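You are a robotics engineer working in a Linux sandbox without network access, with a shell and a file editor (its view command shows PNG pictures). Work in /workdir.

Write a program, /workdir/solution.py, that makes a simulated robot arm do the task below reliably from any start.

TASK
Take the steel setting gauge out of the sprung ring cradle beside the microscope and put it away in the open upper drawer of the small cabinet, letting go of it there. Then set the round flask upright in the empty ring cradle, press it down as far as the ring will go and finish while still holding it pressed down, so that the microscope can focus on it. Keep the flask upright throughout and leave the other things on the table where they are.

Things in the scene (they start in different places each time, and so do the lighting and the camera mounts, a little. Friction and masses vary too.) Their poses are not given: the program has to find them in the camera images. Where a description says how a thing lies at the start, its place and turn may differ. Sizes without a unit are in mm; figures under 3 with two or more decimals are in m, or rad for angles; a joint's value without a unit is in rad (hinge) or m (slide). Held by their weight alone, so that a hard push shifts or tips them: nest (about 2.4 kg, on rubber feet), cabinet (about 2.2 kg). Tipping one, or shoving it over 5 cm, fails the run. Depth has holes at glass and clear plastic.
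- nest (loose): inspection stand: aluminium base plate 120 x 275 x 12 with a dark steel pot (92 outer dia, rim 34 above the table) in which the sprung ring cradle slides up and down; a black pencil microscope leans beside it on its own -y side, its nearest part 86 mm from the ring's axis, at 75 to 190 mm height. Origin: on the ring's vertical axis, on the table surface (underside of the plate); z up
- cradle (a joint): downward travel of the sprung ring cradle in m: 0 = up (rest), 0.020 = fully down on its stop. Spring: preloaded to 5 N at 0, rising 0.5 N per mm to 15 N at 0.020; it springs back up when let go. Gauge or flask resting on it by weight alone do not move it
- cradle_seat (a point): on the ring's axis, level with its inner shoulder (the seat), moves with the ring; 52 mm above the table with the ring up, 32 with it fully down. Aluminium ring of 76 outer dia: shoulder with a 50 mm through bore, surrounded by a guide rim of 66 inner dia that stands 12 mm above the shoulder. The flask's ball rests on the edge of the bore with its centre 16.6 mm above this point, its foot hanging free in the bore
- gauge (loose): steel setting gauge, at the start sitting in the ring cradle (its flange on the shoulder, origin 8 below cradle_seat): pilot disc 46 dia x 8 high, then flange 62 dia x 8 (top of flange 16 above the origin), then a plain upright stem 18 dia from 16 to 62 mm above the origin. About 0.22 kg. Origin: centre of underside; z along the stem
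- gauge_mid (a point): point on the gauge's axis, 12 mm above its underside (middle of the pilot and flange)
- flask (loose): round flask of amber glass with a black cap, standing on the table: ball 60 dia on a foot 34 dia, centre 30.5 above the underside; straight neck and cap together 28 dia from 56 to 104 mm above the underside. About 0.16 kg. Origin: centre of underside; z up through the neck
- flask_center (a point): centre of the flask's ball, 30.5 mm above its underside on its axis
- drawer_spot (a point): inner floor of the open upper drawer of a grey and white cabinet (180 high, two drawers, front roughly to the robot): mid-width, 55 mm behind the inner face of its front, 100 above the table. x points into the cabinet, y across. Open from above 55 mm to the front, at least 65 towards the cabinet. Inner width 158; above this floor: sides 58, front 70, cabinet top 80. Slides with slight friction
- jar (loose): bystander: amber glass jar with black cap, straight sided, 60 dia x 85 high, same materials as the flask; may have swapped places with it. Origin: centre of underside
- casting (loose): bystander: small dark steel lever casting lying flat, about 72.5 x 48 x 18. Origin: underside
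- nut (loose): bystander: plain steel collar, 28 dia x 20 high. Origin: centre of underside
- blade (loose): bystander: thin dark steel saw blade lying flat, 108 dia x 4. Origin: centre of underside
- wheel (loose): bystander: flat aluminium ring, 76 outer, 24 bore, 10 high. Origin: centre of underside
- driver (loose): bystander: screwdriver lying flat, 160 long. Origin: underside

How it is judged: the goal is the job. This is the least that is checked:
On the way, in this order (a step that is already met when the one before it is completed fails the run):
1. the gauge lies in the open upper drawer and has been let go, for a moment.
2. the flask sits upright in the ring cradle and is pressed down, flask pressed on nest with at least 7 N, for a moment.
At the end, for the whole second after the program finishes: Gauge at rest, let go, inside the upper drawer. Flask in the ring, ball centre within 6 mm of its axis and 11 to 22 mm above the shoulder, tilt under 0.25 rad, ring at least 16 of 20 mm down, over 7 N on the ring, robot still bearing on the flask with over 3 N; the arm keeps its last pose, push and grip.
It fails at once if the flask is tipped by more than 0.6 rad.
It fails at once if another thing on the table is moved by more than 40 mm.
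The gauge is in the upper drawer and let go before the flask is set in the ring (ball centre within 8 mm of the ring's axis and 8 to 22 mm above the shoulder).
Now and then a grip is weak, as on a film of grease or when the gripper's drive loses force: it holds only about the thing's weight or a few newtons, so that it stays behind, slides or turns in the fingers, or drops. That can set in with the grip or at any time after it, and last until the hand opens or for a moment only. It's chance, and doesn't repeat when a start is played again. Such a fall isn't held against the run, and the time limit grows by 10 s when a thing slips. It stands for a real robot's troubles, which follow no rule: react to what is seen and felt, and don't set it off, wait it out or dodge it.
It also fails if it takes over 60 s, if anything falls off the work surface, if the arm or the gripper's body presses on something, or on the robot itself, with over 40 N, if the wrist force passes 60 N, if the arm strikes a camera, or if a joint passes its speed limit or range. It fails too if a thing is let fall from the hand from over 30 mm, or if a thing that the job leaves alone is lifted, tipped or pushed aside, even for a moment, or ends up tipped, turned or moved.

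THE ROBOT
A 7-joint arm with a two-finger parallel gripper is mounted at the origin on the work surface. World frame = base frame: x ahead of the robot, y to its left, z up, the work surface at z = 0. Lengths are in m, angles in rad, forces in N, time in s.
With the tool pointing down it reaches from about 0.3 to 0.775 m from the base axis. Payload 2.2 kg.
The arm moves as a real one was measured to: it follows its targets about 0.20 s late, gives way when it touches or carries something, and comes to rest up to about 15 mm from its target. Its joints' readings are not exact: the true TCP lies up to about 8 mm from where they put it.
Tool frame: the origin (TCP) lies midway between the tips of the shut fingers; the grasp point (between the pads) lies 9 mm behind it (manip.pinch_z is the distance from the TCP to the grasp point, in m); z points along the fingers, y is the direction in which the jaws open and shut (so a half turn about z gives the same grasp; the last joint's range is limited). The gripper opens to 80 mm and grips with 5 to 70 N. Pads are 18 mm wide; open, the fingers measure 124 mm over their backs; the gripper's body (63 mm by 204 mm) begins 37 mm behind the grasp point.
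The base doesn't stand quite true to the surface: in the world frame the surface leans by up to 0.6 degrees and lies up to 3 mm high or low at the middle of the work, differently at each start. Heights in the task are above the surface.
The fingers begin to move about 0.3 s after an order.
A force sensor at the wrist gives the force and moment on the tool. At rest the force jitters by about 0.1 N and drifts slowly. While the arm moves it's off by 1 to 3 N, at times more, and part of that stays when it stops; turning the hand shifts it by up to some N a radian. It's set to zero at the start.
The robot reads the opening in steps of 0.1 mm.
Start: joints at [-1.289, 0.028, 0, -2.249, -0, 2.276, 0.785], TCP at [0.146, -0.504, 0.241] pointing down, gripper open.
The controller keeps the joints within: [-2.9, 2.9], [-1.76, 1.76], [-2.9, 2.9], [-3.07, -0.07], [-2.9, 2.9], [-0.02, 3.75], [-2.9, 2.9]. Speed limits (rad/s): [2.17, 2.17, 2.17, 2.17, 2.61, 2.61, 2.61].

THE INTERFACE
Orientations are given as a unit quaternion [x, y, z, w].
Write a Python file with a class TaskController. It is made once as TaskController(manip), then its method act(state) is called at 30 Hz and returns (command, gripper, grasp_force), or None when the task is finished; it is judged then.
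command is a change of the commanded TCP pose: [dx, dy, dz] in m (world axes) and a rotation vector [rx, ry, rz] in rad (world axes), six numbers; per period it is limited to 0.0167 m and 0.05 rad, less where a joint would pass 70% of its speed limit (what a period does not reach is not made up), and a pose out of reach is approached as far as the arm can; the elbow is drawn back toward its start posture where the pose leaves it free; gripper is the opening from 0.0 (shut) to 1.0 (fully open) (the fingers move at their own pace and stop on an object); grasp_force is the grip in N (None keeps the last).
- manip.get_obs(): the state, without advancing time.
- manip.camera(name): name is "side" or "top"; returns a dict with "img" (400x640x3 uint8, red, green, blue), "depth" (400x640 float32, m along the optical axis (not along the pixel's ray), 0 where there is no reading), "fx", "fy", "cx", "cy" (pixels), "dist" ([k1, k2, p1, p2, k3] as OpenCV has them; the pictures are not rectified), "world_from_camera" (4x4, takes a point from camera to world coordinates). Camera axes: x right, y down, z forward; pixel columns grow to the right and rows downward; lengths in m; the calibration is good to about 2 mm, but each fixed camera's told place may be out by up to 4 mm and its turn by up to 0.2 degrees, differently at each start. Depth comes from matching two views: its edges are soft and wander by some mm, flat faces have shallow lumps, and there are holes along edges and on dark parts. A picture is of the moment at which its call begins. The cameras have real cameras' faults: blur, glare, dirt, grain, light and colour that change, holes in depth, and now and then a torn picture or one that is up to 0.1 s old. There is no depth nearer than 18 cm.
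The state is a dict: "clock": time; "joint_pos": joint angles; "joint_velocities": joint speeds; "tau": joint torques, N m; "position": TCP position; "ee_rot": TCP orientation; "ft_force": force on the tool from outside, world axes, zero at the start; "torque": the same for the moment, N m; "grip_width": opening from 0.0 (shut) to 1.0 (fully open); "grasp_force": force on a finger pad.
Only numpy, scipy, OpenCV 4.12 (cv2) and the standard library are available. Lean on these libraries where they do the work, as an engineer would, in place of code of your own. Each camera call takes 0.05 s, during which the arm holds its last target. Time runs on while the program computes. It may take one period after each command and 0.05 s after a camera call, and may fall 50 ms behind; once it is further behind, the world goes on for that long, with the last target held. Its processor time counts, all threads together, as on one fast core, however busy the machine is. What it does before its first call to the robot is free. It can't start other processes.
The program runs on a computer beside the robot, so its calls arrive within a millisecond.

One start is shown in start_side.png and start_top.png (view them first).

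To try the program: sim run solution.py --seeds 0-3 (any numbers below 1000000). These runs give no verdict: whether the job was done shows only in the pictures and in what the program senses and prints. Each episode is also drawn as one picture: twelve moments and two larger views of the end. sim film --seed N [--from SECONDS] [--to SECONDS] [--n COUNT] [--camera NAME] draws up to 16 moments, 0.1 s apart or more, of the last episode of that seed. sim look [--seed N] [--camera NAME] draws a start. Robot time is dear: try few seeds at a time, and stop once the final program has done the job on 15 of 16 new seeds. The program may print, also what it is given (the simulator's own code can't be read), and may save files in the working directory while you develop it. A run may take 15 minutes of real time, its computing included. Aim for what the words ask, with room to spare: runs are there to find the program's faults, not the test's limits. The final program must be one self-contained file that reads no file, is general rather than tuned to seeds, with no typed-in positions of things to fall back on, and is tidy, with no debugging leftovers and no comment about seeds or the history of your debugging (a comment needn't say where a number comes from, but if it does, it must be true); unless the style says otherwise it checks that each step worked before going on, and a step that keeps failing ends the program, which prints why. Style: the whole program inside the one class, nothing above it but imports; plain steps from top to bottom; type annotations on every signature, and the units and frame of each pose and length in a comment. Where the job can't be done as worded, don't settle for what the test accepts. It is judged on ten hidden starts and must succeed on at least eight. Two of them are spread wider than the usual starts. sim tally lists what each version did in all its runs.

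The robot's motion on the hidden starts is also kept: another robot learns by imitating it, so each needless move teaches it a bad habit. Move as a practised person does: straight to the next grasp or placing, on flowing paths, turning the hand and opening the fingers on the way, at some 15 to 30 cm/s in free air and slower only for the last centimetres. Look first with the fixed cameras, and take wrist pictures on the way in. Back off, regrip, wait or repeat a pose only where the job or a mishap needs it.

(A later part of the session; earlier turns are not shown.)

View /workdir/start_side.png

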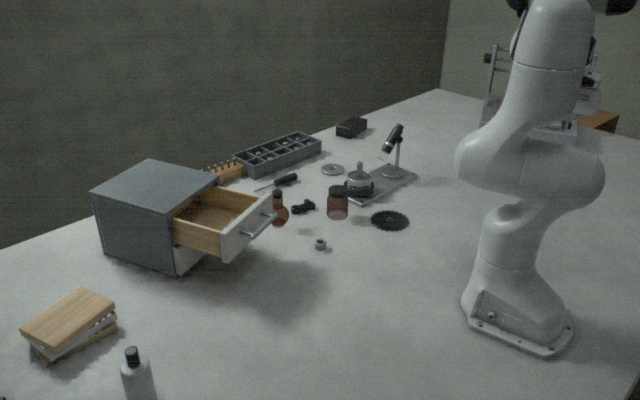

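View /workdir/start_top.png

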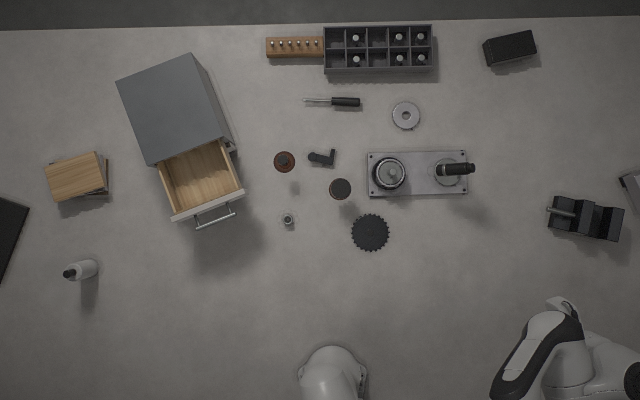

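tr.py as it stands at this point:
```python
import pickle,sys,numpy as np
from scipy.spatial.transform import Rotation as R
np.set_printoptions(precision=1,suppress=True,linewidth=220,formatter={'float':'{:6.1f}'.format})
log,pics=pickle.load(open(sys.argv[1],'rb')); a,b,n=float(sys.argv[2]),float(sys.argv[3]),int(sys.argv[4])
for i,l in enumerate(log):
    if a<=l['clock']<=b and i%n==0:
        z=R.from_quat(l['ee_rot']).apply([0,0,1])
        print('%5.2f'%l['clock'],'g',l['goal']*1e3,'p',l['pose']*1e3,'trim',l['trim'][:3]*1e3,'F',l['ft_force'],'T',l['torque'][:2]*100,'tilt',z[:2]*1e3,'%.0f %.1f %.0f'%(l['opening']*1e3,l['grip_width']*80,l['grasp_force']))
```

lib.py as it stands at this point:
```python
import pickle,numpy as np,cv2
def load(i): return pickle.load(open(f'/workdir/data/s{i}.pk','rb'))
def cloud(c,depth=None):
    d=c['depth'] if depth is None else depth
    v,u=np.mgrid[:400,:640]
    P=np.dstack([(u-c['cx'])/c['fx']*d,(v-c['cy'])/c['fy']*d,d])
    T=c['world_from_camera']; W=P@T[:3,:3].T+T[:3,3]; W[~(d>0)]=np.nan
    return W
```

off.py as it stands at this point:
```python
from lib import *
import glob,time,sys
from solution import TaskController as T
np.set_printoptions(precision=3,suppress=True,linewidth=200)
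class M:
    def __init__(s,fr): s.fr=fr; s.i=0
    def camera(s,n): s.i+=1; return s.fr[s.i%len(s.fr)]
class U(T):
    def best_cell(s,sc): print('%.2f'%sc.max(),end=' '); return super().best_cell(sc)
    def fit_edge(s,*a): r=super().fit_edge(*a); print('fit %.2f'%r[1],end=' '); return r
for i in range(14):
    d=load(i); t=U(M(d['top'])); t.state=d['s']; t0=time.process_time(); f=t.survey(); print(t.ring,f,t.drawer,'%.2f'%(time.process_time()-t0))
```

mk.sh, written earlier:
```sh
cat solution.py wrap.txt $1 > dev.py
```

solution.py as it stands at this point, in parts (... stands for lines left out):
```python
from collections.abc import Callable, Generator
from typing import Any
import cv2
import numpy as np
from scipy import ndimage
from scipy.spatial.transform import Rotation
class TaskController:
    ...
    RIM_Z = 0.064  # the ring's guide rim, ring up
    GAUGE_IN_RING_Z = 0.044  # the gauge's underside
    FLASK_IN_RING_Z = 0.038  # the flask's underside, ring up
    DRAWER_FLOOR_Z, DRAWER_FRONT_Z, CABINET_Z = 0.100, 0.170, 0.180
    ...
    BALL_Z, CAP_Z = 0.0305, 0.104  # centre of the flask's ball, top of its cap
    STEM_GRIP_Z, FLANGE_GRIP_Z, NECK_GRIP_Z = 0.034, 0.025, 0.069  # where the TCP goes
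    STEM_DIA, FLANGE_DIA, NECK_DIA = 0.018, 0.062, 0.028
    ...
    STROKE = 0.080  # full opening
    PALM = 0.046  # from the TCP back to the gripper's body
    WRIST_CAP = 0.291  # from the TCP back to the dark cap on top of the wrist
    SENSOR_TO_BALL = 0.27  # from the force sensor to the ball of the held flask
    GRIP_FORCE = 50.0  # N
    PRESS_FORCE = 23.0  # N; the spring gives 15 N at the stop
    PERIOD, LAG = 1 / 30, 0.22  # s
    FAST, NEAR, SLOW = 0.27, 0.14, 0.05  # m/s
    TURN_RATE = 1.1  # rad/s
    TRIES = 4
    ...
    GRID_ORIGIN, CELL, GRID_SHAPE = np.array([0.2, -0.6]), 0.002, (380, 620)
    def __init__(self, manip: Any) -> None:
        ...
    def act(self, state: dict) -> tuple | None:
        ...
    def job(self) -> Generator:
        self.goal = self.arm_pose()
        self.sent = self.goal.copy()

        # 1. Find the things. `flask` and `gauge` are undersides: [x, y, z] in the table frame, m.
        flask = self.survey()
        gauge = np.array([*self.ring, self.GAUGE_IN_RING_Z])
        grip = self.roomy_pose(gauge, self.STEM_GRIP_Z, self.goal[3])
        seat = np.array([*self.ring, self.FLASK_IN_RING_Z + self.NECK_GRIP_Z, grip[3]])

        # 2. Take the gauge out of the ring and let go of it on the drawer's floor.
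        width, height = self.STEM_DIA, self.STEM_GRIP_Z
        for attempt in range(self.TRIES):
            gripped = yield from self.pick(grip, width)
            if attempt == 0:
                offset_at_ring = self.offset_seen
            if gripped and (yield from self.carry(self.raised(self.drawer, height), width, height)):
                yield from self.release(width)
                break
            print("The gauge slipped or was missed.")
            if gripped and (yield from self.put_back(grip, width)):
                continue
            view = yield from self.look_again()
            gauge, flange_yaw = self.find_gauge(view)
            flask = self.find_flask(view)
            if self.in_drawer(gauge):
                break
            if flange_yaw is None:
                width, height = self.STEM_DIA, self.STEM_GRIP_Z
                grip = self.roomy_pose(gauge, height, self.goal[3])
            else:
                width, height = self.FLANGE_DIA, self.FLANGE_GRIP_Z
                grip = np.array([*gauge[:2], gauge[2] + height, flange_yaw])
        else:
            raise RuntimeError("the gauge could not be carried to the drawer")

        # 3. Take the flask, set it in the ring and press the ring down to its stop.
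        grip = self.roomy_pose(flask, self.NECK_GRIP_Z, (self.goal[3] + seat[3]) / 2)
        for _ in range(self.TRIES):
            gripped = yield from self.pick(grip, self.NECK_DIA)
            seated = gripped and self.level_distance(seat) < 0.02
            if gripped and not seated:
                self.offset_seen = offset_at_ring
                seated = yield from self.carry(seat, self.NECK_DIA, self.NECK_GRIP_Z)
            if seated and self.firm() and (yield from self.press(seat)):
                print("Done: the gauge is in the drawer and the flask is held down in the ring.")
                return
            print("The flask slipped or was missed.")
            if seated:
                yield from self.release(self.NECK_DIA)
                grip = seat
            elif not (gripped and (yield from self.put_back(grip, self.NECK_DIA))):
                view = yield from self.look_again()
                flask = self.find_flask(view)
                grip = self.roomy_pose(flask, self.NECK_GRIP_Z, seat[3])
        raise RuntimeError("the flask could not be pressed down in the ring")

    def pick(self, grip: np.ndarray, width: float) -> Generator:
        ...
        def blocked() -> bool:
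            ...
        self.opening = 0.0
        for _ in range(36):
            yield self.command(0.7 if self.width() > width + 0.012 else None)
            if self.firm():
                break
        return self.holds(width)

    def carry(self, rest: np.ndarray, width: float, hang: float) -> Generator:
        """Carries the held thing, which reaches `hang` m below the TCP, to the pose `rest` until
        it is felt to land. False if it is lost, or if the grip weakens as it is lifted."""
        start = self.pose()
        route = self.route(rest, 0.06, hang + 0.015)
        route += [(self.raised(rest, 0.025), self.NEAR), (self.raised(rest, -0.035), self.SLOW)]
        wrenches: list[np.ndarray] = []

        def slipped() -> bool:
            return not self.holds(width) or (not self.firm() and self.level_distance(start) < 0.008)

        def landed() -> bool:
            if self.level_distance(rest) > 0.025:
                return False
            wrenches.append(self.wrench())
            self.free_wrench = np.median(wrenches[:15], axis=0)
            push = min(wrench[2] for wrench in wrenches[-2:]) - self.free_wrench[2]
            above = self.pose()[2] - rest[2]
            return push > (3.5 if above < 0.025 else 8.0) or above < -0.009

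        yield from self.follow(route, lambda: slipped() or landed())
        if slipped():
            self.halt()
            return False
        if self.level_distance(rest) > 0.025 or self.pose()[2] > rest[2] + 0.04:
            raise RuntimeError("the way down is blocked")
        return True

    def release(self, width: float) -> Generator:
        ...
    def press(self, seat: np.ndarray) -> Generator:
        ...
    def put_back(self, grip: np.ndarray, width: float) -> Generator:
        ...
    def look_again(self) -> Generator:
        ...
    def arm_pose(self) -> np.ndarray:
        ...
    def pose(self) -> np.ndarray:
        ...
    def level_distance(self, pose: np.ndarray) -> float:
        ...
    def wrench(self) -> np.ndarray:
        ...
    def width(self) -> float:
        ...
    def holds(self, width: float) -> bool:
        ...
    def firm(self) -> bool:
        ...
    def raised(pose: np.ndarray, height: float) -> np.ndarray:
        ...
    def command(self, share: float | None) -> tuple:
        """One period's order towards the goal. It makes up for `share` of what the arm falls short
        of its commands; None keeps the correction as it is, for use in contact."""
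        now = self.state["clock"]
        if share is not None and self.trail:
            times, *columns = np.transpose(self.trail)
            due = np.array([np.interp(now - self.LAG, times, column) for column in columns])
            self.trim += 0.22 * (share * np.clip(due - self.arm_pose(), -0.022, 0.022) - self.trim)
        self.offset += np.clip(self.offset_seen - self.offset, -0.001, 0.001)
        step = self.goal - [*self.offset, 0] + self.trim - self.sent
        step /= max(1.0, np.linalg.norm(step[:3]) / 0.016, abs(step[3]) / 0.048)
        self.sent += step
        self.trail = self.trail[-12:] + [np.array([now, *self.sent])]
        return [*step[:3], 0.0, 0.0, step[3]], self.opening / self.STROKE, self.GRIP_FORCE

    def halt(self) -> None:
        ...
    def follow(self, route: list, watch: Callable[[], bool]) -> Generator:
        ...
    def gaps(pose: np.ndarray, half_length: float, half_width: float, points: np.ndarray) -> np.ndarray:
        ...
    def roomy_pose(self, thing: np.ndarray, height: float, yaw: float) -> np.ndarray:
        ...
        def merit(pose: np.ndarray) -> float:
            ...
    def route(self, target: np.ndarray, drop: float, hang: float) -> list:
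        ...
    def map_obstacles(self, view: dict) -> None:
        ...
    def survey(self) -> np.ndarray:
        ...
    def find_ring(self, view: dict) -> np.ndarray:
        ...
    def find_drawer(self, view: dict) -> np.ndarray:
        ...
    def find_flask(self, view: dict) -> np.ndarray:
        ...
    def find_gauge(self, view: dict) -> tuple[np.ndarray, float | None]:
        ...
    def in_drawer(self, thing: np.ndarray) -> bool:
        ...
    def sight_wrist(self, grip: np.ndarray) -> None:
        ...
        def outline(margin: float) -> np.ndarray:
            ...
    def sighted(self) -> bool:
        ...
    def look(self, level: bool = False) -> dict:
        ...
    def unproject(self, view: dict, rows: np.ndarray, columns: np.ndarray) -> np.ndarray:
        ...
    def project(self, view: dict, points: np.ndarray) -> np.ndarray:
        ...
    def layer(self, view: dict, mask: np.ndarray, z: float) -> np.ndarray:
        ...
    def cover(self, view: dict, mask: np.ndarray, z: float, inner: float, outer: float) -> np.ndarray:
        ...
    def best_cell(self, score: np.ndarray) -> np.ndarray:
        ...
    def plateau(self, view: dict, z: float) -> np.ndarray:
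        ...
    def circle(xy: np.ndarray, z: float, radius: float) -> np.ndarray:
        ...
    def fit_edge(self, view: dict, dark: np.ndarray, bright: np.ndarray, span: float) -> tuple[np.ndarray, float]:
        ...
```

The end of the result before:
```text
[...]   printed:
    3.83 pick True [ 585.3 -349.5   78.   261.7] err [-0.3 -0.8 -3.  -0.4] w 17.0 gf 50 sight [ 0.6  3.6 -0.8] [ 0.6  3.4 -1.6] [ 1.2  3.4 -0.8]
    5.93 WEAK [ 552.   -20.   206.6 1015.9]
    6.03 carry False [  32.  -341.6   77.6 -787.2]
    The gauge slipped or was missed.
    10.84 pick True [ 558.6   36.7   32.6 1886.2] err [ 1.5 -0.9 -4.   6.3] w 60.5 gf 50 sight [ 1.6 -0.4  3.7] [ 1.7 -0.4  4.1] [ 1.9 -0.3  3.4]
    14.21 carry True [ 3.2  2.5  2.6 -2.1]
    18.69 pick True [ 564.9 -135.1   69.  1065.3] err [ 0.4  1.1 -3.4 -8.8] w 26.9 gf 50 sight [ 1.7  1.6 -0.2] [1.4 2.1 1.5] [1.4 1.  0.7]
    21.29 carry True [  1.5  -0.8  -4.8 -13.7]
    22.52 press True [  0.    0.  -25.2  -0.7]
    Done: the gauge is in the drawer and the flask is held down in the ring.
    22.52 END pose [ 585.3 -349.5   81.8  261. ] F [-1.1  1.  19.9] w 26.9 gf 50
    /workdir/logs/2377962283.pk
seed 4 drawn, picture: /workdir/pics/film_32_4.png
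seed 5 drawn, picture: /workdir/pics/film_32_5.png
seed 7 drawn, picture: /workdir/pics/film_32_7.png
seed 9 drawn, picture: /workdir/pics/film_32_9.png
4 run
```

```bash
cd /workdir; python3 tr.py logs/2385678986.pk 4.4 7.6 4; echo; python3 tr.py logs/2385678986.pk 21.2 25 3; echo; python3 tr.py logs/2386784885.pk 23.4 27 3; echo;  python3 tr.py logs/2386784885.pk 9.3 10.3 2
```

View /workdir/pics/film_32_7.png

```text
 4.42 g [ 518.7 -145.2  114.4  277.3] p [ 522.1 -145.3   81.4  265.4] trim [   0.6   -0.1    9.7] F [   1.3   -0.0   -2.0] T [   2.3  -10.6] tilt [  -6.3    1.8] 0 17.0 50
 4.56 g [ 519.2 -141.1  132.4  293.5] p [ 523.6 -146.0   95.5  266.3] trim [  -1.3    0.1   12.6] F [   0.1    0.2   -2.8] T [  -0.2   -7.5] tilt [  -3.5    0.9] 0 17.0 50
 4.69 g [ 524.2 -146.4  110.7  272.1] p [ 524.4 -146.3  116.7  276.3] trim [  -3.6    0.8   14.2] F [   0.5   -0.0   -3.5] T [  -5.4   -5.8] tilt [  -2.6   -1.8] 0 17.0 50
 4.83 g [ 523.9 -146.4  108.9  272.4] p [ 526.0 -143.8  134.4  289.2] trim [  -6.1    3.2   15.0] F [   0.2    0.9   -0.1] T [   9.4  -11.6] tilt [   4.4   -7.0] 0 17.0 50
 4.96 g [ 523.1 -146.2  104.4  273.1] p [ 520.9 -143.7  129.4  287.0] trim [  -4.3    1.4    4.9] F [  -0.8    0.8   -2.1] T [   2.8   -5.0] tilt [  -7.4   -5.9] 0 17.0 50
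 5.09 g [ 522.1 -146.0   98.1  274.0] p [ 515.9 -144.0  118.9  284.2] trim [  -1.0    0.9    2.2] F [  -0.1    1.3   -1.8] T [   4.0   -5.8] tilt [ -16.7   -2.9] 0 17.0 50
 5.22 g [ 521.0 -145.8   91.6  274.9] p [ 514.6 -144.9  106.0  281.3] trim [   2.1    0.3    0.4] F [   0.4   -0.6   -1.7] T [   0.1  -10.7] tilt [ -18.9   -0.3] 0 17.0 50
 5.36 g [ 519.9 -145.5   85.2  275.8] p [ 514.0 -144.7   94.8  280.8] trim [   5.2   -0.1    1.3] F [   0.5    0.7   -2.8] T [   1.1  -11.1] tilt [ -20.0    1.7] 0 17.0 50
 5.49 g [ 519.1 -145.4   80.4  276.5] p [ 514.8 -144.7   87.8  281.2] trim [   5.2   -0.4    1.4] F [  -0.5   -0.3    2.0] T [  11.7   16.3] tilt [ -19.3    1.6] 0 17.0 50
 5.62 g [ 518.8 -145.3   78.3  276.8] p [ 517.4 -145.5   87.6  281.6] trim [   4.5   -0.3    0.1] F [   0.2   -0.3    2.8] T [   8.0   13.3] tilt [ -15.0   -1.2] 0 17.0 50
 5.76 g [ 517.8 -145.5   87.4  281.8] p [ 517.8 -145.5   86.7  281.8] trim [   4.3   -0.2   -0.4] F [  -0.2   -0.2    3.6] T [   8.6   21.0] tilt [ -13.6   -2.8] 54 17.0 50
 5.89 g [ 517.8 -145.5   87.4  281.8] p [ 518.3 -145.6   86.8  280.4] trim [   4.3   -0.2   -0.4] F [  -0.4   -0.2    3.7] T [   9.8   23.1] tilt [ -12.6   -3.0] 54 17.0 50
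 6.03 g [ 517.8 -145.5   87.4  281.8] p [ 519.1 -145.8   87.3  278.6] trim [   4.3   -0.2   -0.4] F [   3.0   -0.6    1.0] T [  -2.4  -67.6] tilt [ -11.2   -3.2] 54 18.1 2
 6.16 g [ 517.8 -145.5   87.4  281.8] p [ 519.4 -145.5   87.2  277.3] trim [   4.3   -0.2   -0.4] F [   1.0    0.1   -0.8] T [   5.1  -15.8] tilt [ -10.6   -3.3] 54 29.3 0
 6.44 g [ 518.3 -145.4   82.3  279.1] p [ 519.2 -145.4   87.5  275.0] trim [   2.8   -0.2   -0.2] F [   0.7    0.0   -0.1] T [   2.6   -7.8] tilt [ -11.4   -4.1] 54 53.1 0
 6.58 g [ 518.6 -145.3   79.0  277.4] p [ 518.7 -145.5   86.5  274.5] trim [   1.9   -0.1   -0.4] F [   0.7   -0.3    0.2] T [   1.7   -7.1] tilt [ -13.1   -4.1] 54 53.9 0
 6.71 g [ 518.7 -145.3   78.0  276.9] p [ 518.1 -145.5   83.3  273.8] trim [   1.6   -0.1   -0.9] F [   0.4   -0.2    0.5] T [   0.2   -9.6] tilt [ -15.1   -3.6] 54 53.9 0
 6.84 g [ 518.7 -145.3   78.0  276.9] p [ 517.5 -145.3   79.7  273.1] trim [   1.8   -0.1   -1.2] F [   0.7   -0.4   -0.7] T [   1.2   -7.8] tilt [ -16.3   -3.1] 0 53.9 0
 6.97 g [ 518.7 -145.3   78.0  276.9] p [ 517.3 -145.0   77.7  272.3] trim [   1.9   -0.1   -0.9] F [   0.4    0.1   -0.4] T [   2.0   -7.0] tilt [ -17.0   -2.9] 0 53.9 0
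 7.11 g [ 518.7 -145.3   78.0  276.9] p [ 517.3 -144.9   77.4  272.1] trim [   2.1   -0.2   -0.6] F [   0.2   -0.0   -0.2] T [   0.5   -7.8] tilt [ -16.9   -3.0] 0 52.8 0
 7.24 g [ 518.7 -145.3   78.0  276.9] p [ 517.4 -144.9   77.4  272.7] trim [   2.2   -0.3   -0.3] F [   0.2   -0.0   -0.1] T [   0.5   -7.5] tilt [ -16.8   -3.0] 0 41.6 0
 7.38 g [ 518.7 -145.3   78.0  276.9] p [ 517.3 -144.9   77.3  273.4] trim [   2.3   -0.4   -0.2] F [   0.4   -0.2   -0.1] T [   0.7   -7.4] tilt [ -16.9   -2.9] 0 28.4 0
 7.51 g [ 518.7 -145.3   78.2  276.9] p [ 518.6 -144.7   77.8  274.2] trim [   2.4   -0.5   -0.1] F [   1.7    0.1   -0.9] T [   0.9  -29.2] tilt [ -12.3   -3.3] 0 17.0 50

21.24 g [ 605.7   38.8   96.2 1114.0] p [ 605.8   39.7   69.9 1106.7] trim [   4.7   -0.9    2.3] F [  -0.3   -1.3   -1.1] T [  -4.7    5.1] tilt [ -11.5    2.4] 0 26.9 50
21.34 g [ 605.5   38.4  109.9 1112.0] p [ 608.1   39.1   73.4 1108.1] trim [   3.8   -0.8    5.2] F [   0.1   -0.5   -0.5] T [  -4.6    3.1] tilt [  -5.1    1.9] 0 26.9 50
21.44 g [ 603.9   34.8  122.8 1095.9] p [ 610.3   38.8   82.2 1110.3] trim [   2.2   -0.8    8.9] F [  -0.4   -2.1   -3.3] T [  -4.5    1.9] tilt [  -0.5    1.9] 0 26.9 50
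21.54 g [ 599.0   24.6  133.6 1049.6] p [ 611.7   38.5   96.6 1111.1] trim [   0.3   -0.8   12.0] F [  -2.0   -1.3   -2.0] T [  -2.3    6.1] tilt [   1.5    3.2] 0 26.9 50
21.64 g [ 590.6    6.9  142.0  968.9] p [ 612.5   36.5  114.6 1103.3] trim [  -2.2   -1.0   13.3] F [  -1.8   -0.5   -0.5] T [   3.0    0.5] tilt [   3.4    6.6] 0 26.9 50
21.74 g [ 580.1  -15.5  148.8  867.1] p [ 610.7   28.7  131.8 1066.7] trim [  -5.6   -1.6   12.6] F [   0.0   -0.8   -0.3] T [  12.0   -4.7] tilt [   6.1    8.2] 0 26.9 50
21.84 g [ 568.8  -39.3  154.6  759.0] p [ 603.7   11.9  144.4  998.3] trim [  -9.0   -1.9   11.1] F [   1.7    0.1    0.1] T [   9.8   -4.0] tilt [   7.1    5.3] 0 26.9 50
21.94 g [ 557.5  -63.2  159.1  650.2] p [ 591.9  -12.4  152.0  906.7] trim [ -11.7   -1.2    9.7] F [   0.3   -1.7    0.2] T [   2.4   -3.4] tilt [   4.8    0.2] 0 26.9 50
22.04 g [ 546.1  -87.3  162.2  540.7] p [ 576.6  -39.8  156.2  801.5] trim [ -13.0    0.7    9.1] F [  -0.7   -1.2   -0.1] T [  -2.9   -0.7] tilt [  -3.0   -3.8] 0 26.9 50
22.14 g [ 535.2 -110.4  163.6  435.6] p [ 560.3  -66.3  159.1  689.6] trim [ -12.7    3.4    9.0] F [   0.2   -0.0   -2.7] T [  -3.5   -0.2] tilt [ -11.8   -5.5] 0 26.9 50
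22.24 g [ 526.3 -129.2  162.0  350.0] p [ 544.9  -90.0  161.8  576.4] trim [ -11.3    5.6    9.1] F [   0.7   -0.6    0.2] T [  -3.6   -1.0] tilt [ -18.6   -5.2] 0 26.9 50
22.34 g [ 521.0 -140.5  155.5  298.7] p [ 531.5 -110.3  164.0  470.0] trim [  -9.4    6.6    8.9] F [  -1.9    0.4   -0.6] T [  -6.3   -2.0] tilt [ -23.1   -3.8] 0 26.9 50
22.44 g [ 519.0 -144.7  145.3  279.7] p [ 521.3 -126.6  164.3  382.7] trim [  -7.4    6.4    8.3] F [  -0.7   -1.3   -0.5] T [  -8.0   -0.7] tilt [ -23.9   -2.9] 0 26.9 50
22.54 g [ 518.7 -145.3  135.0  276.9] p [ 514.6 -137.2  160.8  325.2] trim [  -5.3    5.7    7.1] F [   0.7   -2.6   -1.3] T [  -7.8   -7.3] tilt [ -22.6   -3.7] 0 26.9 50
22.64 g [ 518.7 -145.3  127.3  276.9] p [ 510.4 -142.0  154.5  295.4] trim [  -2.5    5.1    4.7] F [  -0.2   -0.8   -0.2] T [  -3.2   -5.5] tilt [ -20.9   -4.9] 0 26.9 50
22.74 g [ 518.7 -145.3  121.5  276.9] p [ 509.3 -142.7  145.9  282.8] trim [   0.4    4.3    1.8] F [   0.4    0.1   -1.2] T [   0.6   -4.6] tilt [ -19.6   -5.2] 0 26.9 50
22.84 g [ 518.7 -145.3  116.5  276.9] p [ 510.2 -141.4  135.8  278.5] trim [   2.7    3.1   -0.2] F [  -0.1   -0.7   -1.4] T [   1.9  -10.7] tilt [ -19.0   -5.2] 0 26.9 50
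22.94 g [ 518.7 -145.3  111.5  276.9] p [ 510.9 -140.1  125.4  277.2] trim [   5.0    1.4   -0.6] F [  -0.3    0.6   -2.5] T [   4.8   -9.5] tilt [ -19.6   -5.3] 0 26.9 50
23.04 g [ 518.7 -145.3  106.5  276.9] p [ 512.3 -140.4  117.3  276.2] trim [   6.9   -0.1   -0.1] F [  -0.0    0.1    2.9] T [   9.0   16.4] tilt [ -18.5   -6.5] 0 26.9 50
23.14 g [ 518.6 -145.3  101.5  276.9] p [ 515.2 -142.1  114.1  274.1] trim [   6.9   -0.1   -0.1] F [  -0.2   -0.3   -1.2] T [   0.3  -14.2] tilt [ -16.0   -6.8] 0 26.9 50
23.24 g [ 518.9 -145.3   96.5  276.9] p [ 516.8 -143.7  109.3  272.0] trim [   6.9   -0.1   -0.1] F [   1.0   -0.1    1.4] T [   5.6  -54.9] tilt [ -15.6   -7.1] 0 26.9 50
23.34 g [ 519.8 -145.0   91.5  276.9] p [ 519.9 -144.3  105.8  271.7] trim [   6.9   -0.1   -0.1] F [   2.0    1.1    1.8] T [  30.0  -55.1] tilt [  -9.6   -8.1] 0 26.9 50
23.44 g [ 519.8 -145.0   86.5  276.9] p [ 520.8 -143.8  102.3  272.3] trim [   6.9   -0.1   -0.1] F [   0.2   -0.2    4.1] T [   9.0    8.8] tilt [ -10.3   -6.8] 0 26.9 50
23.54 g [ 519.5 -144.9   81.5  276.9] p [ 520.9 -143.9   99.6  271.8] trim [   6.9   -0.1   -0.1] F [  -1.5    0.9    5.2] T [  10.3   24.4] tilt [ -10.4   -5.7] 0 26.9 50
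23.64 g [ 518.9 -144.8   76.5  276.9] p [ 520.9 -143.9   97.2  271.3] trim [   6.9   -0.1   -0.1] F [  -2.2    0.0    6.6] T [  13.5   36.7] tilt [  -9.6   -4.7] 0 26.9 50
23.74 g [ 517.9 -144.7   71.5  276.9] p [ 520.9 -143.9   94.6  270.9] trim [   6.9   -0.1   -0.1] F [  -2.5    0.4    7.7] T [  13.6   49.0] tilt [  -8.8   -3.7] 0 26.9 50
23.84 g [ 516.7 -144.6   66.5  276.9] p [ 520.9 -143.9   91.7  270.4] trim [   6.9   -0.1   -0.1] F [  -2.0    0.4    9.0] T [  14.7   58.9] tilt [  -7.9   -3.0] 0 26.9 50
23.94 g [ 515.2 -144.4   61.5  276.9] p [ 520.9 -143.9   88.7  270.0] trim [   6.9   -0.1   -0.1] F [  -2.9    0.4   11.1] T [  19.0   70.4] tilt [  -6.9   -2.3] 0 26.9 50
24.04 g [ 513.4 -144.1   56.7  276.9] p [ 520.9 -144.0   85.8  269.6] trim [   6.9   -0.1   -0.1] F [  -3.1    0.7   13.1] T [  22.5   81.6] tilt [  -5.9   -1.7] 0 26.9 50
24.14 g [ 510.1 -143.6   55.0  276.9] p [ 521.0 -144.1   83.9  268.9] trim [   6.9   -0.1   -0.1] F [  -6.2    1.4   19.7] T [  42.1  161.3] tilt [  -4.2   -1.0] 0 26.9 50
24.24 g [ 505.9 -142.7   55.0  276.9] p [ 520.9 -144.2   83.8  268.0] trim [   6.9   -0.1   -0.1] F [  -6.4    1.9   22.6] T [  42.6  169.3] tilt [  -3.5    0.4] 0 26.9 50
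24.34 g [ 502.4 -141.9   55.2  276.9] p [ 520.7 -144.1   83.8  267.4] trim [   6.9   -0.1   -0.1] F [  -4.8    1.7   22.3] T [  34.2  130.4] tilt [  -0.1    0.8] 0 26.9 50
24.44 g [ 500.0 -141.5   54.8  276.9] p [ 520.3 -144.0   83.8  266.9] trim [   6.9   -0.1   -0.1] F [  -2.6    1.4   20.9] T [  24.7   89.1] tilt [   6.1   -0.0] 0 26.9 50
24.54 g [ 498.9 -141.3   54.3  276.9] p [ 519.9 -143.9   83.8  266.4] trim [   6.9   -0.1   -0.1] F [  -1.8    0.9   20.7] T [  19.6   58.1] tilt [  12.7   -1.1] 0 26.9 50

23.43 g [ 623.2 -138.9  154.6  741.8] p [ 620.3  -81.2  150.6  946.3] trim [  -9.1   -1.0    8.1] F [   0.1    2.0   -1.3] T [  12.1   -1.4] tilt [   7.7   -1.5] 0 26.9 50
23.53 g [ 623.5 -165.5  159.0  655.8] p [ 615.7 -111.2  152.9  863.8] trim [  -6.6    0.6    7.2] F [  -0.3    2.4   -1.2] T [   2.1   -3.7] tilt [   4.9   -9.2] 0 26.9 50
23.63 g [ 623.9 -192.2  162.5  569.6] p [ 611.1 -139.9  155.6  775.2] trim [  -2.5    2.8    6.9] F [  -0.8   -0.4   -0.4] T [   5.3   -1.3] tilt [   1.6  -12.9] 0 26.9 50
23.73 g [ 624.3 -219.0  164.7  482.9] p [ 609.5 -165.6  160.8  684.6] trim [   1.8    4.3    6.0] F [  -1.3    1.5   -1.2] T [   1.6    5.9] tilt [   1.0  -13.2] 0 27.5 14
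23.83 g [ 624.7 -244.8  165.2  399.6] p [ 611.0 -189.0  166.5  594.5] trim [   5.5    4.6    4.4] F [  -2.1    1.6   -0.9] T [   4.1    3.2] tilt [   2.1  -12.3] 0 26.9 50
23.93 g [ 625.0 -265.8  162.8  331.9] p [ 614.2 -212.0  170.3  505.9] trim [   8.2    3.8    2.6] F [  -0.9    0.3   -1.1] T [   4.7   -1.3] tilt [   3.4  -11.7] 0 26.9 50
24.03 g [ 625.2 -278.3  155.7  291.3] p [ 617.7 -235.2  170.9  423.1] trim [  10.0    2.1    0.9] F [  -0.0   -1.6   -1.3] T [   1.4   -2.0] tilt [   4.0  -11.5] 0 26.9 50
24.13 g [ 625.3 -283.0  145.3  276.3] p [ 620.6 -256.7  167.2  355.0] trim [  11.1    0.4   -0.0] F [   0.3   -2.7   -1.5] T [  -7.5   -2.7] tilt [   3.8  -11.5] 0 26.9 50
24.23 g [ 625.3 -283.7  135.0  274.1] p [ 622.6 -273.4  158.8  309.1] trim [  11.7   -0.3   -0.2] F [   0.5   -1.8   -0.3] T [ -10.5   -5.6] tilt [   2.2  -12.1] 0 26.9 50
24.33 g [ 625.3 -283.7  127.2  274.1] p [ 623.2 -282.8  146.8  285.0] trim [  12.3    0.2    0.1] F [   0.0   -1.6    0.0] T [ -12.0   -4.2] tilt [  -6.1  -11.6] 0 26.9 50
24.43 g [ 625.3 -283.7  121.5  274.1] p [ 623.7 -284.7  134.3  275.3] trim [  12.7    0.7    1.1] F [  -0.8   -1.6   -1.3] T [  -5.7   -3.6] tilt [ -17.1   -7.6] 0 26.9 50
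24.53 g [ 625.3 -283.7  116.5  274.1] p [ 625.5 -282.6  124.4  271.8] trim [  12.5    0.1    2.5] F [   0.4   -1.0   -2.0] T [  -0.1   -8.0] tilt [ -22.8   -3.4] 0 26.9 50
24.63 g [ 625.3 -283.7  111.5  274.1] p [ 627.8 -281.2  118.4  269.9] trim [  11.5   -1.0    3.8] F [  -1.9   -2.9    1.3] T [ -83.8   26.6] tilt [ -22.4   -2.4] 0 26.9 50
24.73 g [ 625.3 -283.7  106.5  274.1] p [ 628.3 -283.5  117.2  266.9] trim [  10.6   -0.6    3.5] F [  -1.0   -1.6    0.2] T [ -27.8   13.8] tilt [ -20.3   -1.9] 0 26.9 50
24.83 g [ 625.3 -283.7  101.5  274.1] p [ 628.0 -284.5  115.9  264.0] trim [   9.9   -0.2    2.1] F [  -2.0   -1.6    1.9] T [ -43.9   39.2] tilt [ -18.1    1.9] 0 26.9 50
24.93 g [ 625.3 -283.7   96.5  274.1] p [ 627.3 -286.0  113.8  261.0] trim [   9.3    0.5    0.0] F [  -2.5   -2.0    2.7] T [ -55.0   74.3] tilt [ -17.2    4.7] 0 26.9 50
25.03 g [ 624.3 -283.8   91.5  274.1] p [ 626.5 -287.0  110.2  260.0] trim [   9.2    0.9   -0.8] F [  -3.9   -1.8    3.7] T [ -33.4   74.8] tilt [ -17.7    7.1] 0 26.9 50
25.13 g [ 622.2 -284.3   86.5  274.1] p [ 626.5 -286.8  105.8  262.5] trim [   9.2    0.9   -0.8] F [  -4.1   -1.5    5.9] T [ -40.4   92.7] tilt [ -17.3    7.4] 0 26.9 50
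25.23 g [ 619.8 -284.5   81.5  274.1] p [ 626.6 -286.9  102.2  264.6] trim [   9.2    0.9   -0.8] F [  -3.8   -1.2    8.0] T [ -25.6   98.9] tilt [ -16.8    7.1] 0 26.9 50
25.33 g [ 617.6 -284.5   76.5  274.1] p [ 626.4 -287.0   99.6  265.7] trim [   9.2    0.9   -0.8] F [  -3.4    0.1    8.9] T [ -15.6   90.4] tilt [ -14.7    7.2] 0 26.9 50
25.43 g [ 615.7 -284.5   71.5  274.1] p [ 626.2 -287.0   97.4  266.5] trim [   9.2    0.9   -0.8] F [  -2.6   -1.1   10.4] T [ -12.9   76.9] tilt [ -10.9    6.9] 0 26.9 50
25.53 g [ 614.2 -284.5   66.5  274.1] p [ 625.9 -286.9   95.2  267.2] trim [   9.2    0.9   -0.8] F [  -2.4   -0.7   11.8] T [ -11.8   63.8] tilt [  -6.4    6.2] 0 26.9 50
25.63 g [ 612.9 -284.5   61.6  274.1] p [ 625.7 -286.9   92.8  268.1] trim [   9.2    0.9   -0.8] F [  -1.8   -0.9   12.7] T [  -8.2   55.1] tilt [  -2.1    5.3] 0 26.9 50
25.73 g [ 610.7 -284.2   59.1  274.1] p [ 625.7 -287.1   91.4  269.2] trim [   9.2    0.9   -0.8] F [  -4.2    0.6   19.7] T [  28.9  116.5] tilt [   1.3    4.4] 0 26.9 50
25.83 g [ 607.6 -283.4   58.4  274.1] p [ 625.7 -287.1   91.3  270.2] trim [   9.2    0.9   -0.8] F [  -4.7    1.4   21.0] T [  38.3  126.4] tilt [   1.8    5.1] 0 26.9 50
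25.93 g [ 605.0 -282.6   57.9  274.1] p [ 625.5 -287.1   91.3  270.9] trim [   9.2    0.9   -0.8] F [  -3.7    1.2   21.2] T [  32.9  102.5] tilt [   4.4    4.8] 0 26.9 50
26.03 g [ 603.1 -282.0   57.2  274.1] p [ 625.2 -287.0   91.2  271.2] trim [   9.2    0.9   -0.8] F [  -2.2    0.9   21.1] T [  23.5   71.8] tilt [   9.1    3.2] 0 26.9 50

 9.33 g [ 498.1   -9.5   60.7   56.7] p [ 489.7  -13.9   88.3   85.6] trim [  13.9   -0.8  -10.9] F [   1.5   -0.4   -0.4] T [   6.0  -12.0] tilt [  -3.5    8.6] 80 80.0 0
 9.50 g [ 498.2   -9.4   40.8   56.5] p [ 500.7   -8.2   61.5   55.4] trim [  12.9   -1.6   -9.7] F [   0.5   -0.7    0.4] T [   5.3  -13.5] tilt [  -9.8   12.8] 80 80.0 0
 9.62 g [ 498.2   -9.4   34.9   56.5] p [ 502.2   -8.4   52.7   49.8] trim [  11.8   -2.1   -8.8] F [   0.1    1.2    0.3] T [   1.4  -10.7] tilt [ -12.6   13.2] 80 80.0 0
 9.68 g [ 498.2   -9.4   30.5   56.5] p [ 502.7   -9.3   44.3   46.5] trim [   9.0   -1.7   -6.7] F [   0.2    0.4   -0.5] T [  -1.0  -10.3] tilt [ -13.9   13.1] 80 80.0 0
 9.75 g [ 498.2   -9.4   27.6   56.5] p [ 502.3  -10.3   36.6   45.2] trim [   7.2   -1.3   -5.2] F [   0.7   -0.7   -1.3] T [  -2.0   -8.9] tilt [ -15.1   13.2] 80 80.0 0
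 9.82 g [ 498.2   -9.4   26.0   56.5] p [ 501.3  -11.0   30.2   44.9] trim [   6.1   -0.9   -3.9] F [   0.5   -1.2   -0.8] T [  -2.2   -8.0] tilt [ -16.5   13.4] 80 80.0 0
 9.88 g [ 498.2   -9.4   25.2   56.5] p [ 500.1  -11.2   25.6   45.1] trim [   5.3   -0.6   -2.7] F [   0.9   -0.8   -0.7] T [  -2.4   -6.2] tilt [ -17.8   13.6] 80 80.0 0
 9.95 g [ 500.4  -11.0   25.1   45.5] p [ 501.1  -10.9   24.7   46.0] trim [   5.4   -0.3   -2.2] F [   0.2   -1.2    3.8] T [  -9.3   -9.8] tilt [ -12.2   13.3] 80 80.0 1
10.02 g [ 500.4  -11.0   26.7   45.5] p [ 501.4  -10.8   24.8   46.8] trim [   4.6   -0.1   -2.4] F [  -0.0   -0.3    2.2] T [  -9.7   -7.0] tilt [ -11.1   12.3] 80 80.0 1
10.08 g [ 500.4  -11.0   30.1   45.5] p [ 501.5  -10.9   24.7   47.3] trim [   3.8    0.2   -2.4] F [  -0.1   -0.1    2.1] T [   3.0   -3.0] tilt [ -11.0   11.2] 80 80.0 1
10.15 g [ 500.4  -11.0   35.6   45.5] p [ 501.5  -10.8   24.7   47.9] trim [   3.8    0.0   -2.3] F [  -0.4   -0.5    2.4] T [  -3.2   -4.1] tilt [ -11.1   10.3] 80 80.0 1
10.22 g [ 500.4  -11.0   43.1   45.5] p [ 501.6  -10.8   24.8   48.3] trim [   3.8   -0.1   -1.9] F [  -0.3   -0.3    1.1] T [  -6.9   -4.7] tilt [ -10.8    9.7] 80 80.0 1
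10.28 g [ 500.2  -11.1   52.3   45.2] p [ 501.9  -10.8   25.3   48.5] trim [   3.4   -0.2   -0.9] F [   0.1    0.0   -0.4] T [   0.3   -4.3] tilt [  -9.9    9.3] 80 80.0 0
```

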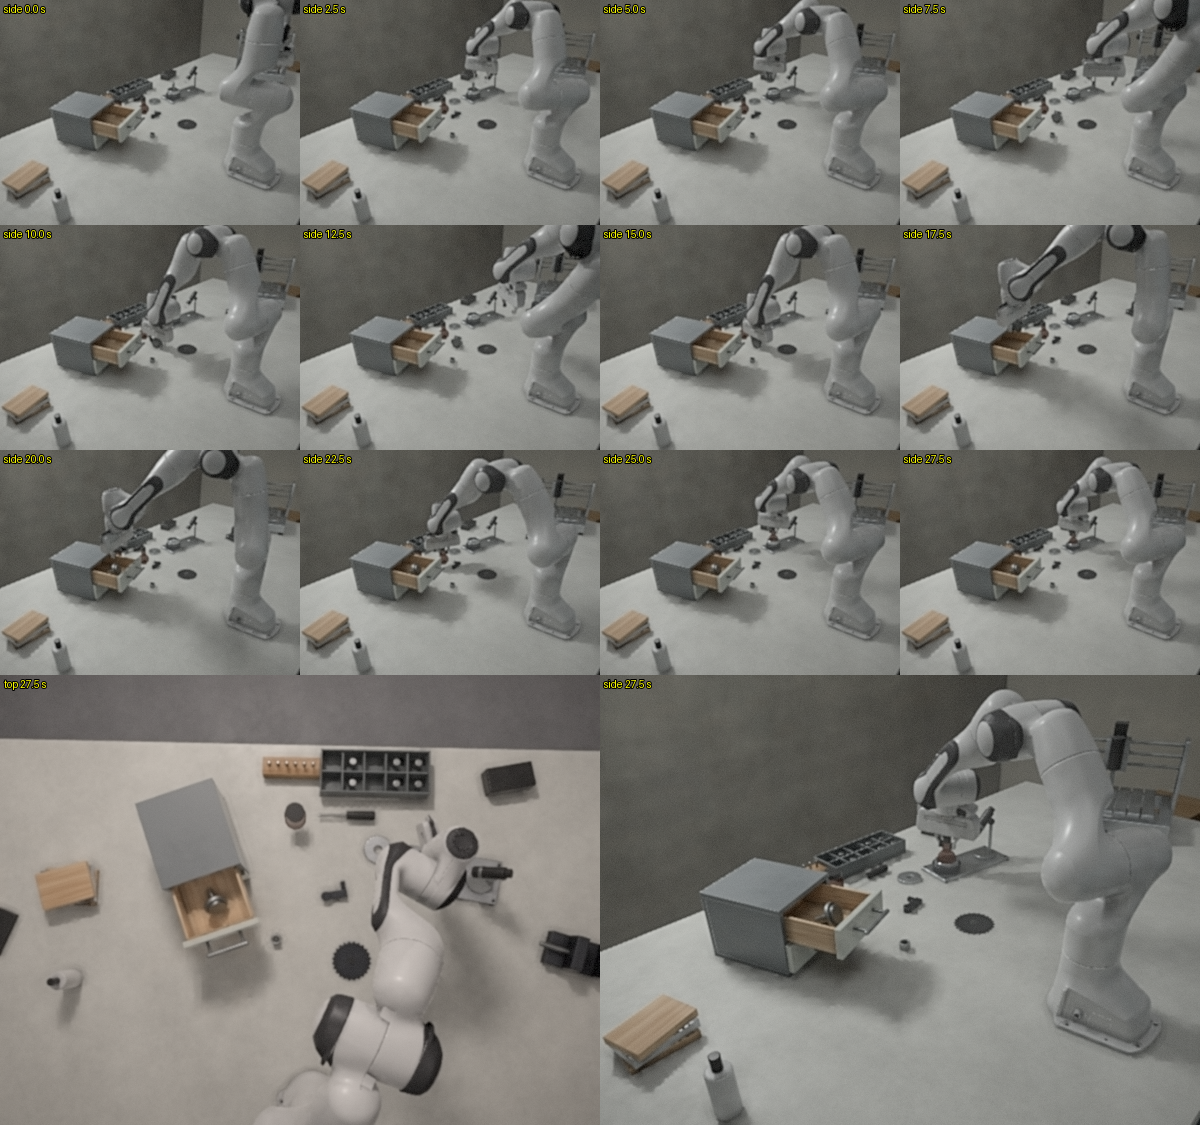

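```bash
cd /workdir; python3 - <<'E'
s=open('solution.py').read()
def rep(a,b):
    global s
    assert a in s,a
    s=s.replace(a,b)
rep("self.carry(self.raised(self.drawer, height), width, height)","self.carry(self.raised(self.drawer, height), width, height, 0.02)")
rep("self.carry(seat, self.NECK_DIA, self.NECK_GRIP_Z)","self.carry(seat, self.NECK_DIA, self.NECK_GRIP_Z, 0.042)")
rep('''hang: float) -> Generator:
        """Carries the held thing, which reaches `hang` m below the TCP, to the pose `rest` until
        it is felt to land. False if it is lost, or if the grip weakens as it is lifted."""''','''hang: float, ease: float) -> Generator:
        """Carries a part `width` m thick, of a thing that reaches `hang` m below the TCP, to the pose
        `rest`, the last `ease` m slowly, until it is felt to land.
        False if it is lost, or if the grip weakens as it is lifted."""''')
rep("(self.raised(rest, 0.025), self.NEAR), (self.raised(rest, -0.035)","(self.raised(rest, ease), self.NEAR), (self.raised(rest, -0.035)")
rep("self.trim += 0.22 *","self.trim += 0.26 *")
rep("range(75)","range(50)")
open('solution.py','w').write(s)
E
cat > red.py <<'E'
from lib import *
from solution import TaskController as T
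from off import M
for i in range(14):
    t=T(M(load(i)['top'])); f=t.survey(); v=t.look(); im=v['img']; r=(im[...,0]-im[...,1])/(im.sum(2)+30); r-=np.median(r)
    o=[]
    for rad in(.025,.037):
        u=t.project(v,t.circle(f[:2],.03,rad)).round().astype(int); o.append(np.percentile(r[u[:,1],u[:,0]],[25,50,75]).round(3))
    print(i,*o)
E
python3 red.py | tail -14
cat > mis.txt <<'E'
    dropped=None; mode=None; pressing=False
    def press(s,seat):
        s.pressing=True
        return (yield from super().press(seat))
    def hook(s,st,r):
        if r is None: return r
        if s.mode is None: s.mode={593:'drawer',497:'behind',473:'ring',606:'press'}[min((593,497,473,606),key=lambda k:abs(k-s.ring[0]*1e3))]; print(s.mode)
        p=s.pose(); fl=s.holds(.028) and s.opening==0 and st['grasp_force']>40; dr=np.linalg.norm(p[:2]-s.ring)
        if s.dropped is None and dict(drawer=s.holds(.018) and s.level_distance(s.drawer)<.02, behind=fl and s.goal[2]>.078, ring=fl and dr<.008, press=s.pressing and st['ft_force'][2]>12)[s.mode]: s.dropped=st['clock']
        if s.dropped is not None:
            if s.mode=='press': return r[0],r[1],5.0
            if st['clock']<s.dropped+.45: return r[0],1.0,r[2]
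        return r
E
sh mk.sh mis.txt; sim run dev.py --seeds 6,8,10,11
```

```text
0 [0.072 0.077 0.081] [0. 0. 0.]
1 [0.107 0.117 0.125] [0.002 0.003 0.005]
2 [0.1   0.108 0.115] [-0.002 -0.002 -0.   ]
3 [0.087 0.091 0.096] [-0.002 -0.002  0.   ]
4 [0.063 0.068 0.078] [-0.     0.001  0.001]
5 [0.096 0.12  0.145] [-0.004 -0.001  0.003]
6 [0.098 0.109 0.136] [-0.003  0.001  0.007]
7 [0.079 0.084 0.089] [0.    0.001 0.002]
8 [0.095 0.1   0.108] [-0.002 -0.001  0.001]
9 [0.093 0.103 0.12 ] [-0.004 -0.001  0.   ]
10 [0.093 0.101 0.109] [-0.     0.001  0.002]
11 [0.048 0.051 0.055] [0.    0.    0.001]
12 [0.119 0.126 0.136] [-0.001 -0.001  0.001]
13 [0.048 0.065 0.072] [-0.006 -0.001  0.003]
seed 6: ran (17.57 s, 0.24 s of it while the program computed)
  peaks (forces smoothed over 0.04 s; joint_speed as a share of its limit): {'wrist_N': 22.09, 'joint_speed': 0.55}
  printed:
    drawer
    3.94 pick True [ 593.4 -307.8   78.   271.5] err [-0.4 -0.7 -1.9  5.4] w 17.0 gf 50 sight [-4.8  1.5 -0.8] [-4.1  1.  -1.6] [-4.3  0.5 -1.9]
    7.01 WEAK [ 528.3  180.8  190.3 2033.7]
    7.11 carry False [-0.8 -4.9 38.8  0.4]
    The gauge slipped or was missed.
    12.01 pick True [559.1 -60.9  69.  641.4] err [ 1.7 -0.  -3.1 -1.5] w 26.9 gf 50 sight [-5.2 -2.  -1.4] [-5.4 -1.8 -1.7] [-5.1 -1.6  0.4]
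    14.91 carry True [ 2.  -0.9 -5.2  3. ]
    Done: the gauge is in the drawer and the flask is held down in the ring.
    16.18 END pose [ 594.1 -308.7   82.   267.5] F [-1.8  0.8 21.4] w 26.9 gf 50
    /workdir/logs/2492068855.pk
seed 8: ran (24.79 s, 0.21 s of it while the program computed)
  peaks (forces smoothed over 0.04 s; joint_speed as a share of its limit): {'wrist_N': 21.97, 'joint_speed': 0.45}
  printed:
    behind
    3.73 pick True [ 496.7 -239.3   78.   301. ] err [ 0.4 -0.9 -3.3  6.5] w 17.0 gf 50 sight [-3.  -1.1  1.1] [-3.3 -0.9  2. ] [-3.  -0.9  1.4]
    7.53 carry True [ 3.7  1.3 -3.9  9.9]
    11.18 pick True [ 575.9   -4.1   69.  1092.8] err [ 0.8  0.1 -2.6  0.2] w 26.9 gf 50 sight [-2.4 -2.8  1.6] [-2.4 -3.   1.7] [-3.4 -2.   0.6]
    11.74 carry False [ 83.8 235.5 -21.5 786.5]
    The flask slipped or was missed.
    11.74 WEAK [ 580.5   -3.8   85.5 1087.5]
    14.03 pick False [ 575.9   -4.1   69.  1092.8] err [-1.2  0.5  0.1  1.4] w 0.4 gf 0 sight [-2.2 -3.2  2. ] [-2.2 -3.4  1.4] [-2.1 -3.3  1.7]
    The flask slipped or was missed.
    19.39 pick True [594.5 -15.3  69.  324.2] err [ 1.   0.5 -2.7 -7.6] w 27.0 gf 50 sight [-3.  -3.6  1.5] [-2.7 -3.3  1. ] [-4.8 -3.6  1.7] [-2.6 -3.3  2.2]
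    22.29 carry True [ 2.1  0.7 -4.4  0.6]
    Done: the gauge is in the drawer and the flask is held down in the ring.
    23.39 END pose [ 497.6 -238.5   83.   299. ] F [-1.5  1.5 20.1] w 27.0 gf 50
    /workdir/logs/2504296476.pk
seed 10: ran (23.15 s, 0.17 s of it while the program computed)
  peaks (forces smoothed over 0.04 s; joint_speed as a share of its limit): {'wrist_N': 22.43, 'joint_speed': 0.43}
  printed:
    ring
    3.43 pick True [ 472.9 -367.4   78.   289.5] err [-0.8 -0.7 -2.3  7.4] w 17.0 gf 50 sight [-15.3  -5.    6.3] [-6.8 -1.3  3.6] [-3.2  0.3  1.2] [-3.6  0.2  2.9] [-3.4  0.7  2. ]
    7.93 carry True [ 3.6  1.4 -0.7  9.4]
    12.02 pick True [ 642.   -72.1   69.  1138.1] err [ 0.1  1.1 -2.5 -6.2] w 26.9 gf 50 sight [-2.7 -1.6  1.6] [-2.5 -2.4  1.3] [-2.7 -2.7  1.6]
    14.58 WEAK [ 470.9 -359.2  133.4  289.4]
    14.68 carry False [-0.   6.8 20.1 -0.3]
    The flask slipped or was missed.
    19.98 pick True [ 475.8 -373.7  107.   284.2] err [ 1.9 -0.8 -2.2  2.2] w 26.8 gf 50 sight [-3.3  0.7  1.9] [-3.2  0.7  2.2] [-3.4  0.1  1.3]
    Done: the gauge is in the drawer and the flask is held down in the ring.
    21.75 END pose [ 474.9 -370.8   79.3  288. ] F [-1.5  1.8 20.4] w 24.8 gf 67
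    /workdir/logs/2511093856.pk
seed 11: ran (18.24 s, 0.17 s of it while the program computed)
  peaks (forces smoothed over 0.04 s; joint_speed as a share of its limit): {'wrist_N': 22.63, 'joint_speed': 0.55}
  printed:
    press
    4.01 pick True [ 606.1 -290.1   78.   303.6] err [-0.1 -0.8 -1.3  7.7] w 17.0 gf 50 sight [-6.7 -1.5  3.9] [-6.3 -1.7  3.2] [-6.2 -1.1  4.3]
    8.01 carry True [ 4.   1.2 -3.1 10.9]
    12.68 pick True [ 385.3 -191.1   69.  1139.7] err [ 0.6  0.6 -2.4 -7.1] w 26.9 gf 50 sight [-2.   4.1  5.7] [-6.3 -1.3  6.7] [-6.7 -1.1  7. ] [-6.6 -0.7  7.1]
    15.57 carry True [ 2.2 -0.5 -4.2 -7.3]
    16.24 WEAK [ 608.3 -291.    85.9  297.8]
    Done: the gauge is in the drawer and the flask is held down in the ring.
    16.84 END pose [ 607.9 -291.4   81.2  300.8] F [-1.5  1.4 21.8] w 27.6 gf 5
    /workdir/logs/2492488738.pk
seed 6 drawn, picture: /workdir/pics/film_36_6.png
seed 8 drawn, picture: /workdir/pics/film_36_8.png
seed 10 drawn, picture: /workdir/pics/film_36_10.png
seed 11 drawn, picture: /workdir/pics/film_36_11.png
4 run
```

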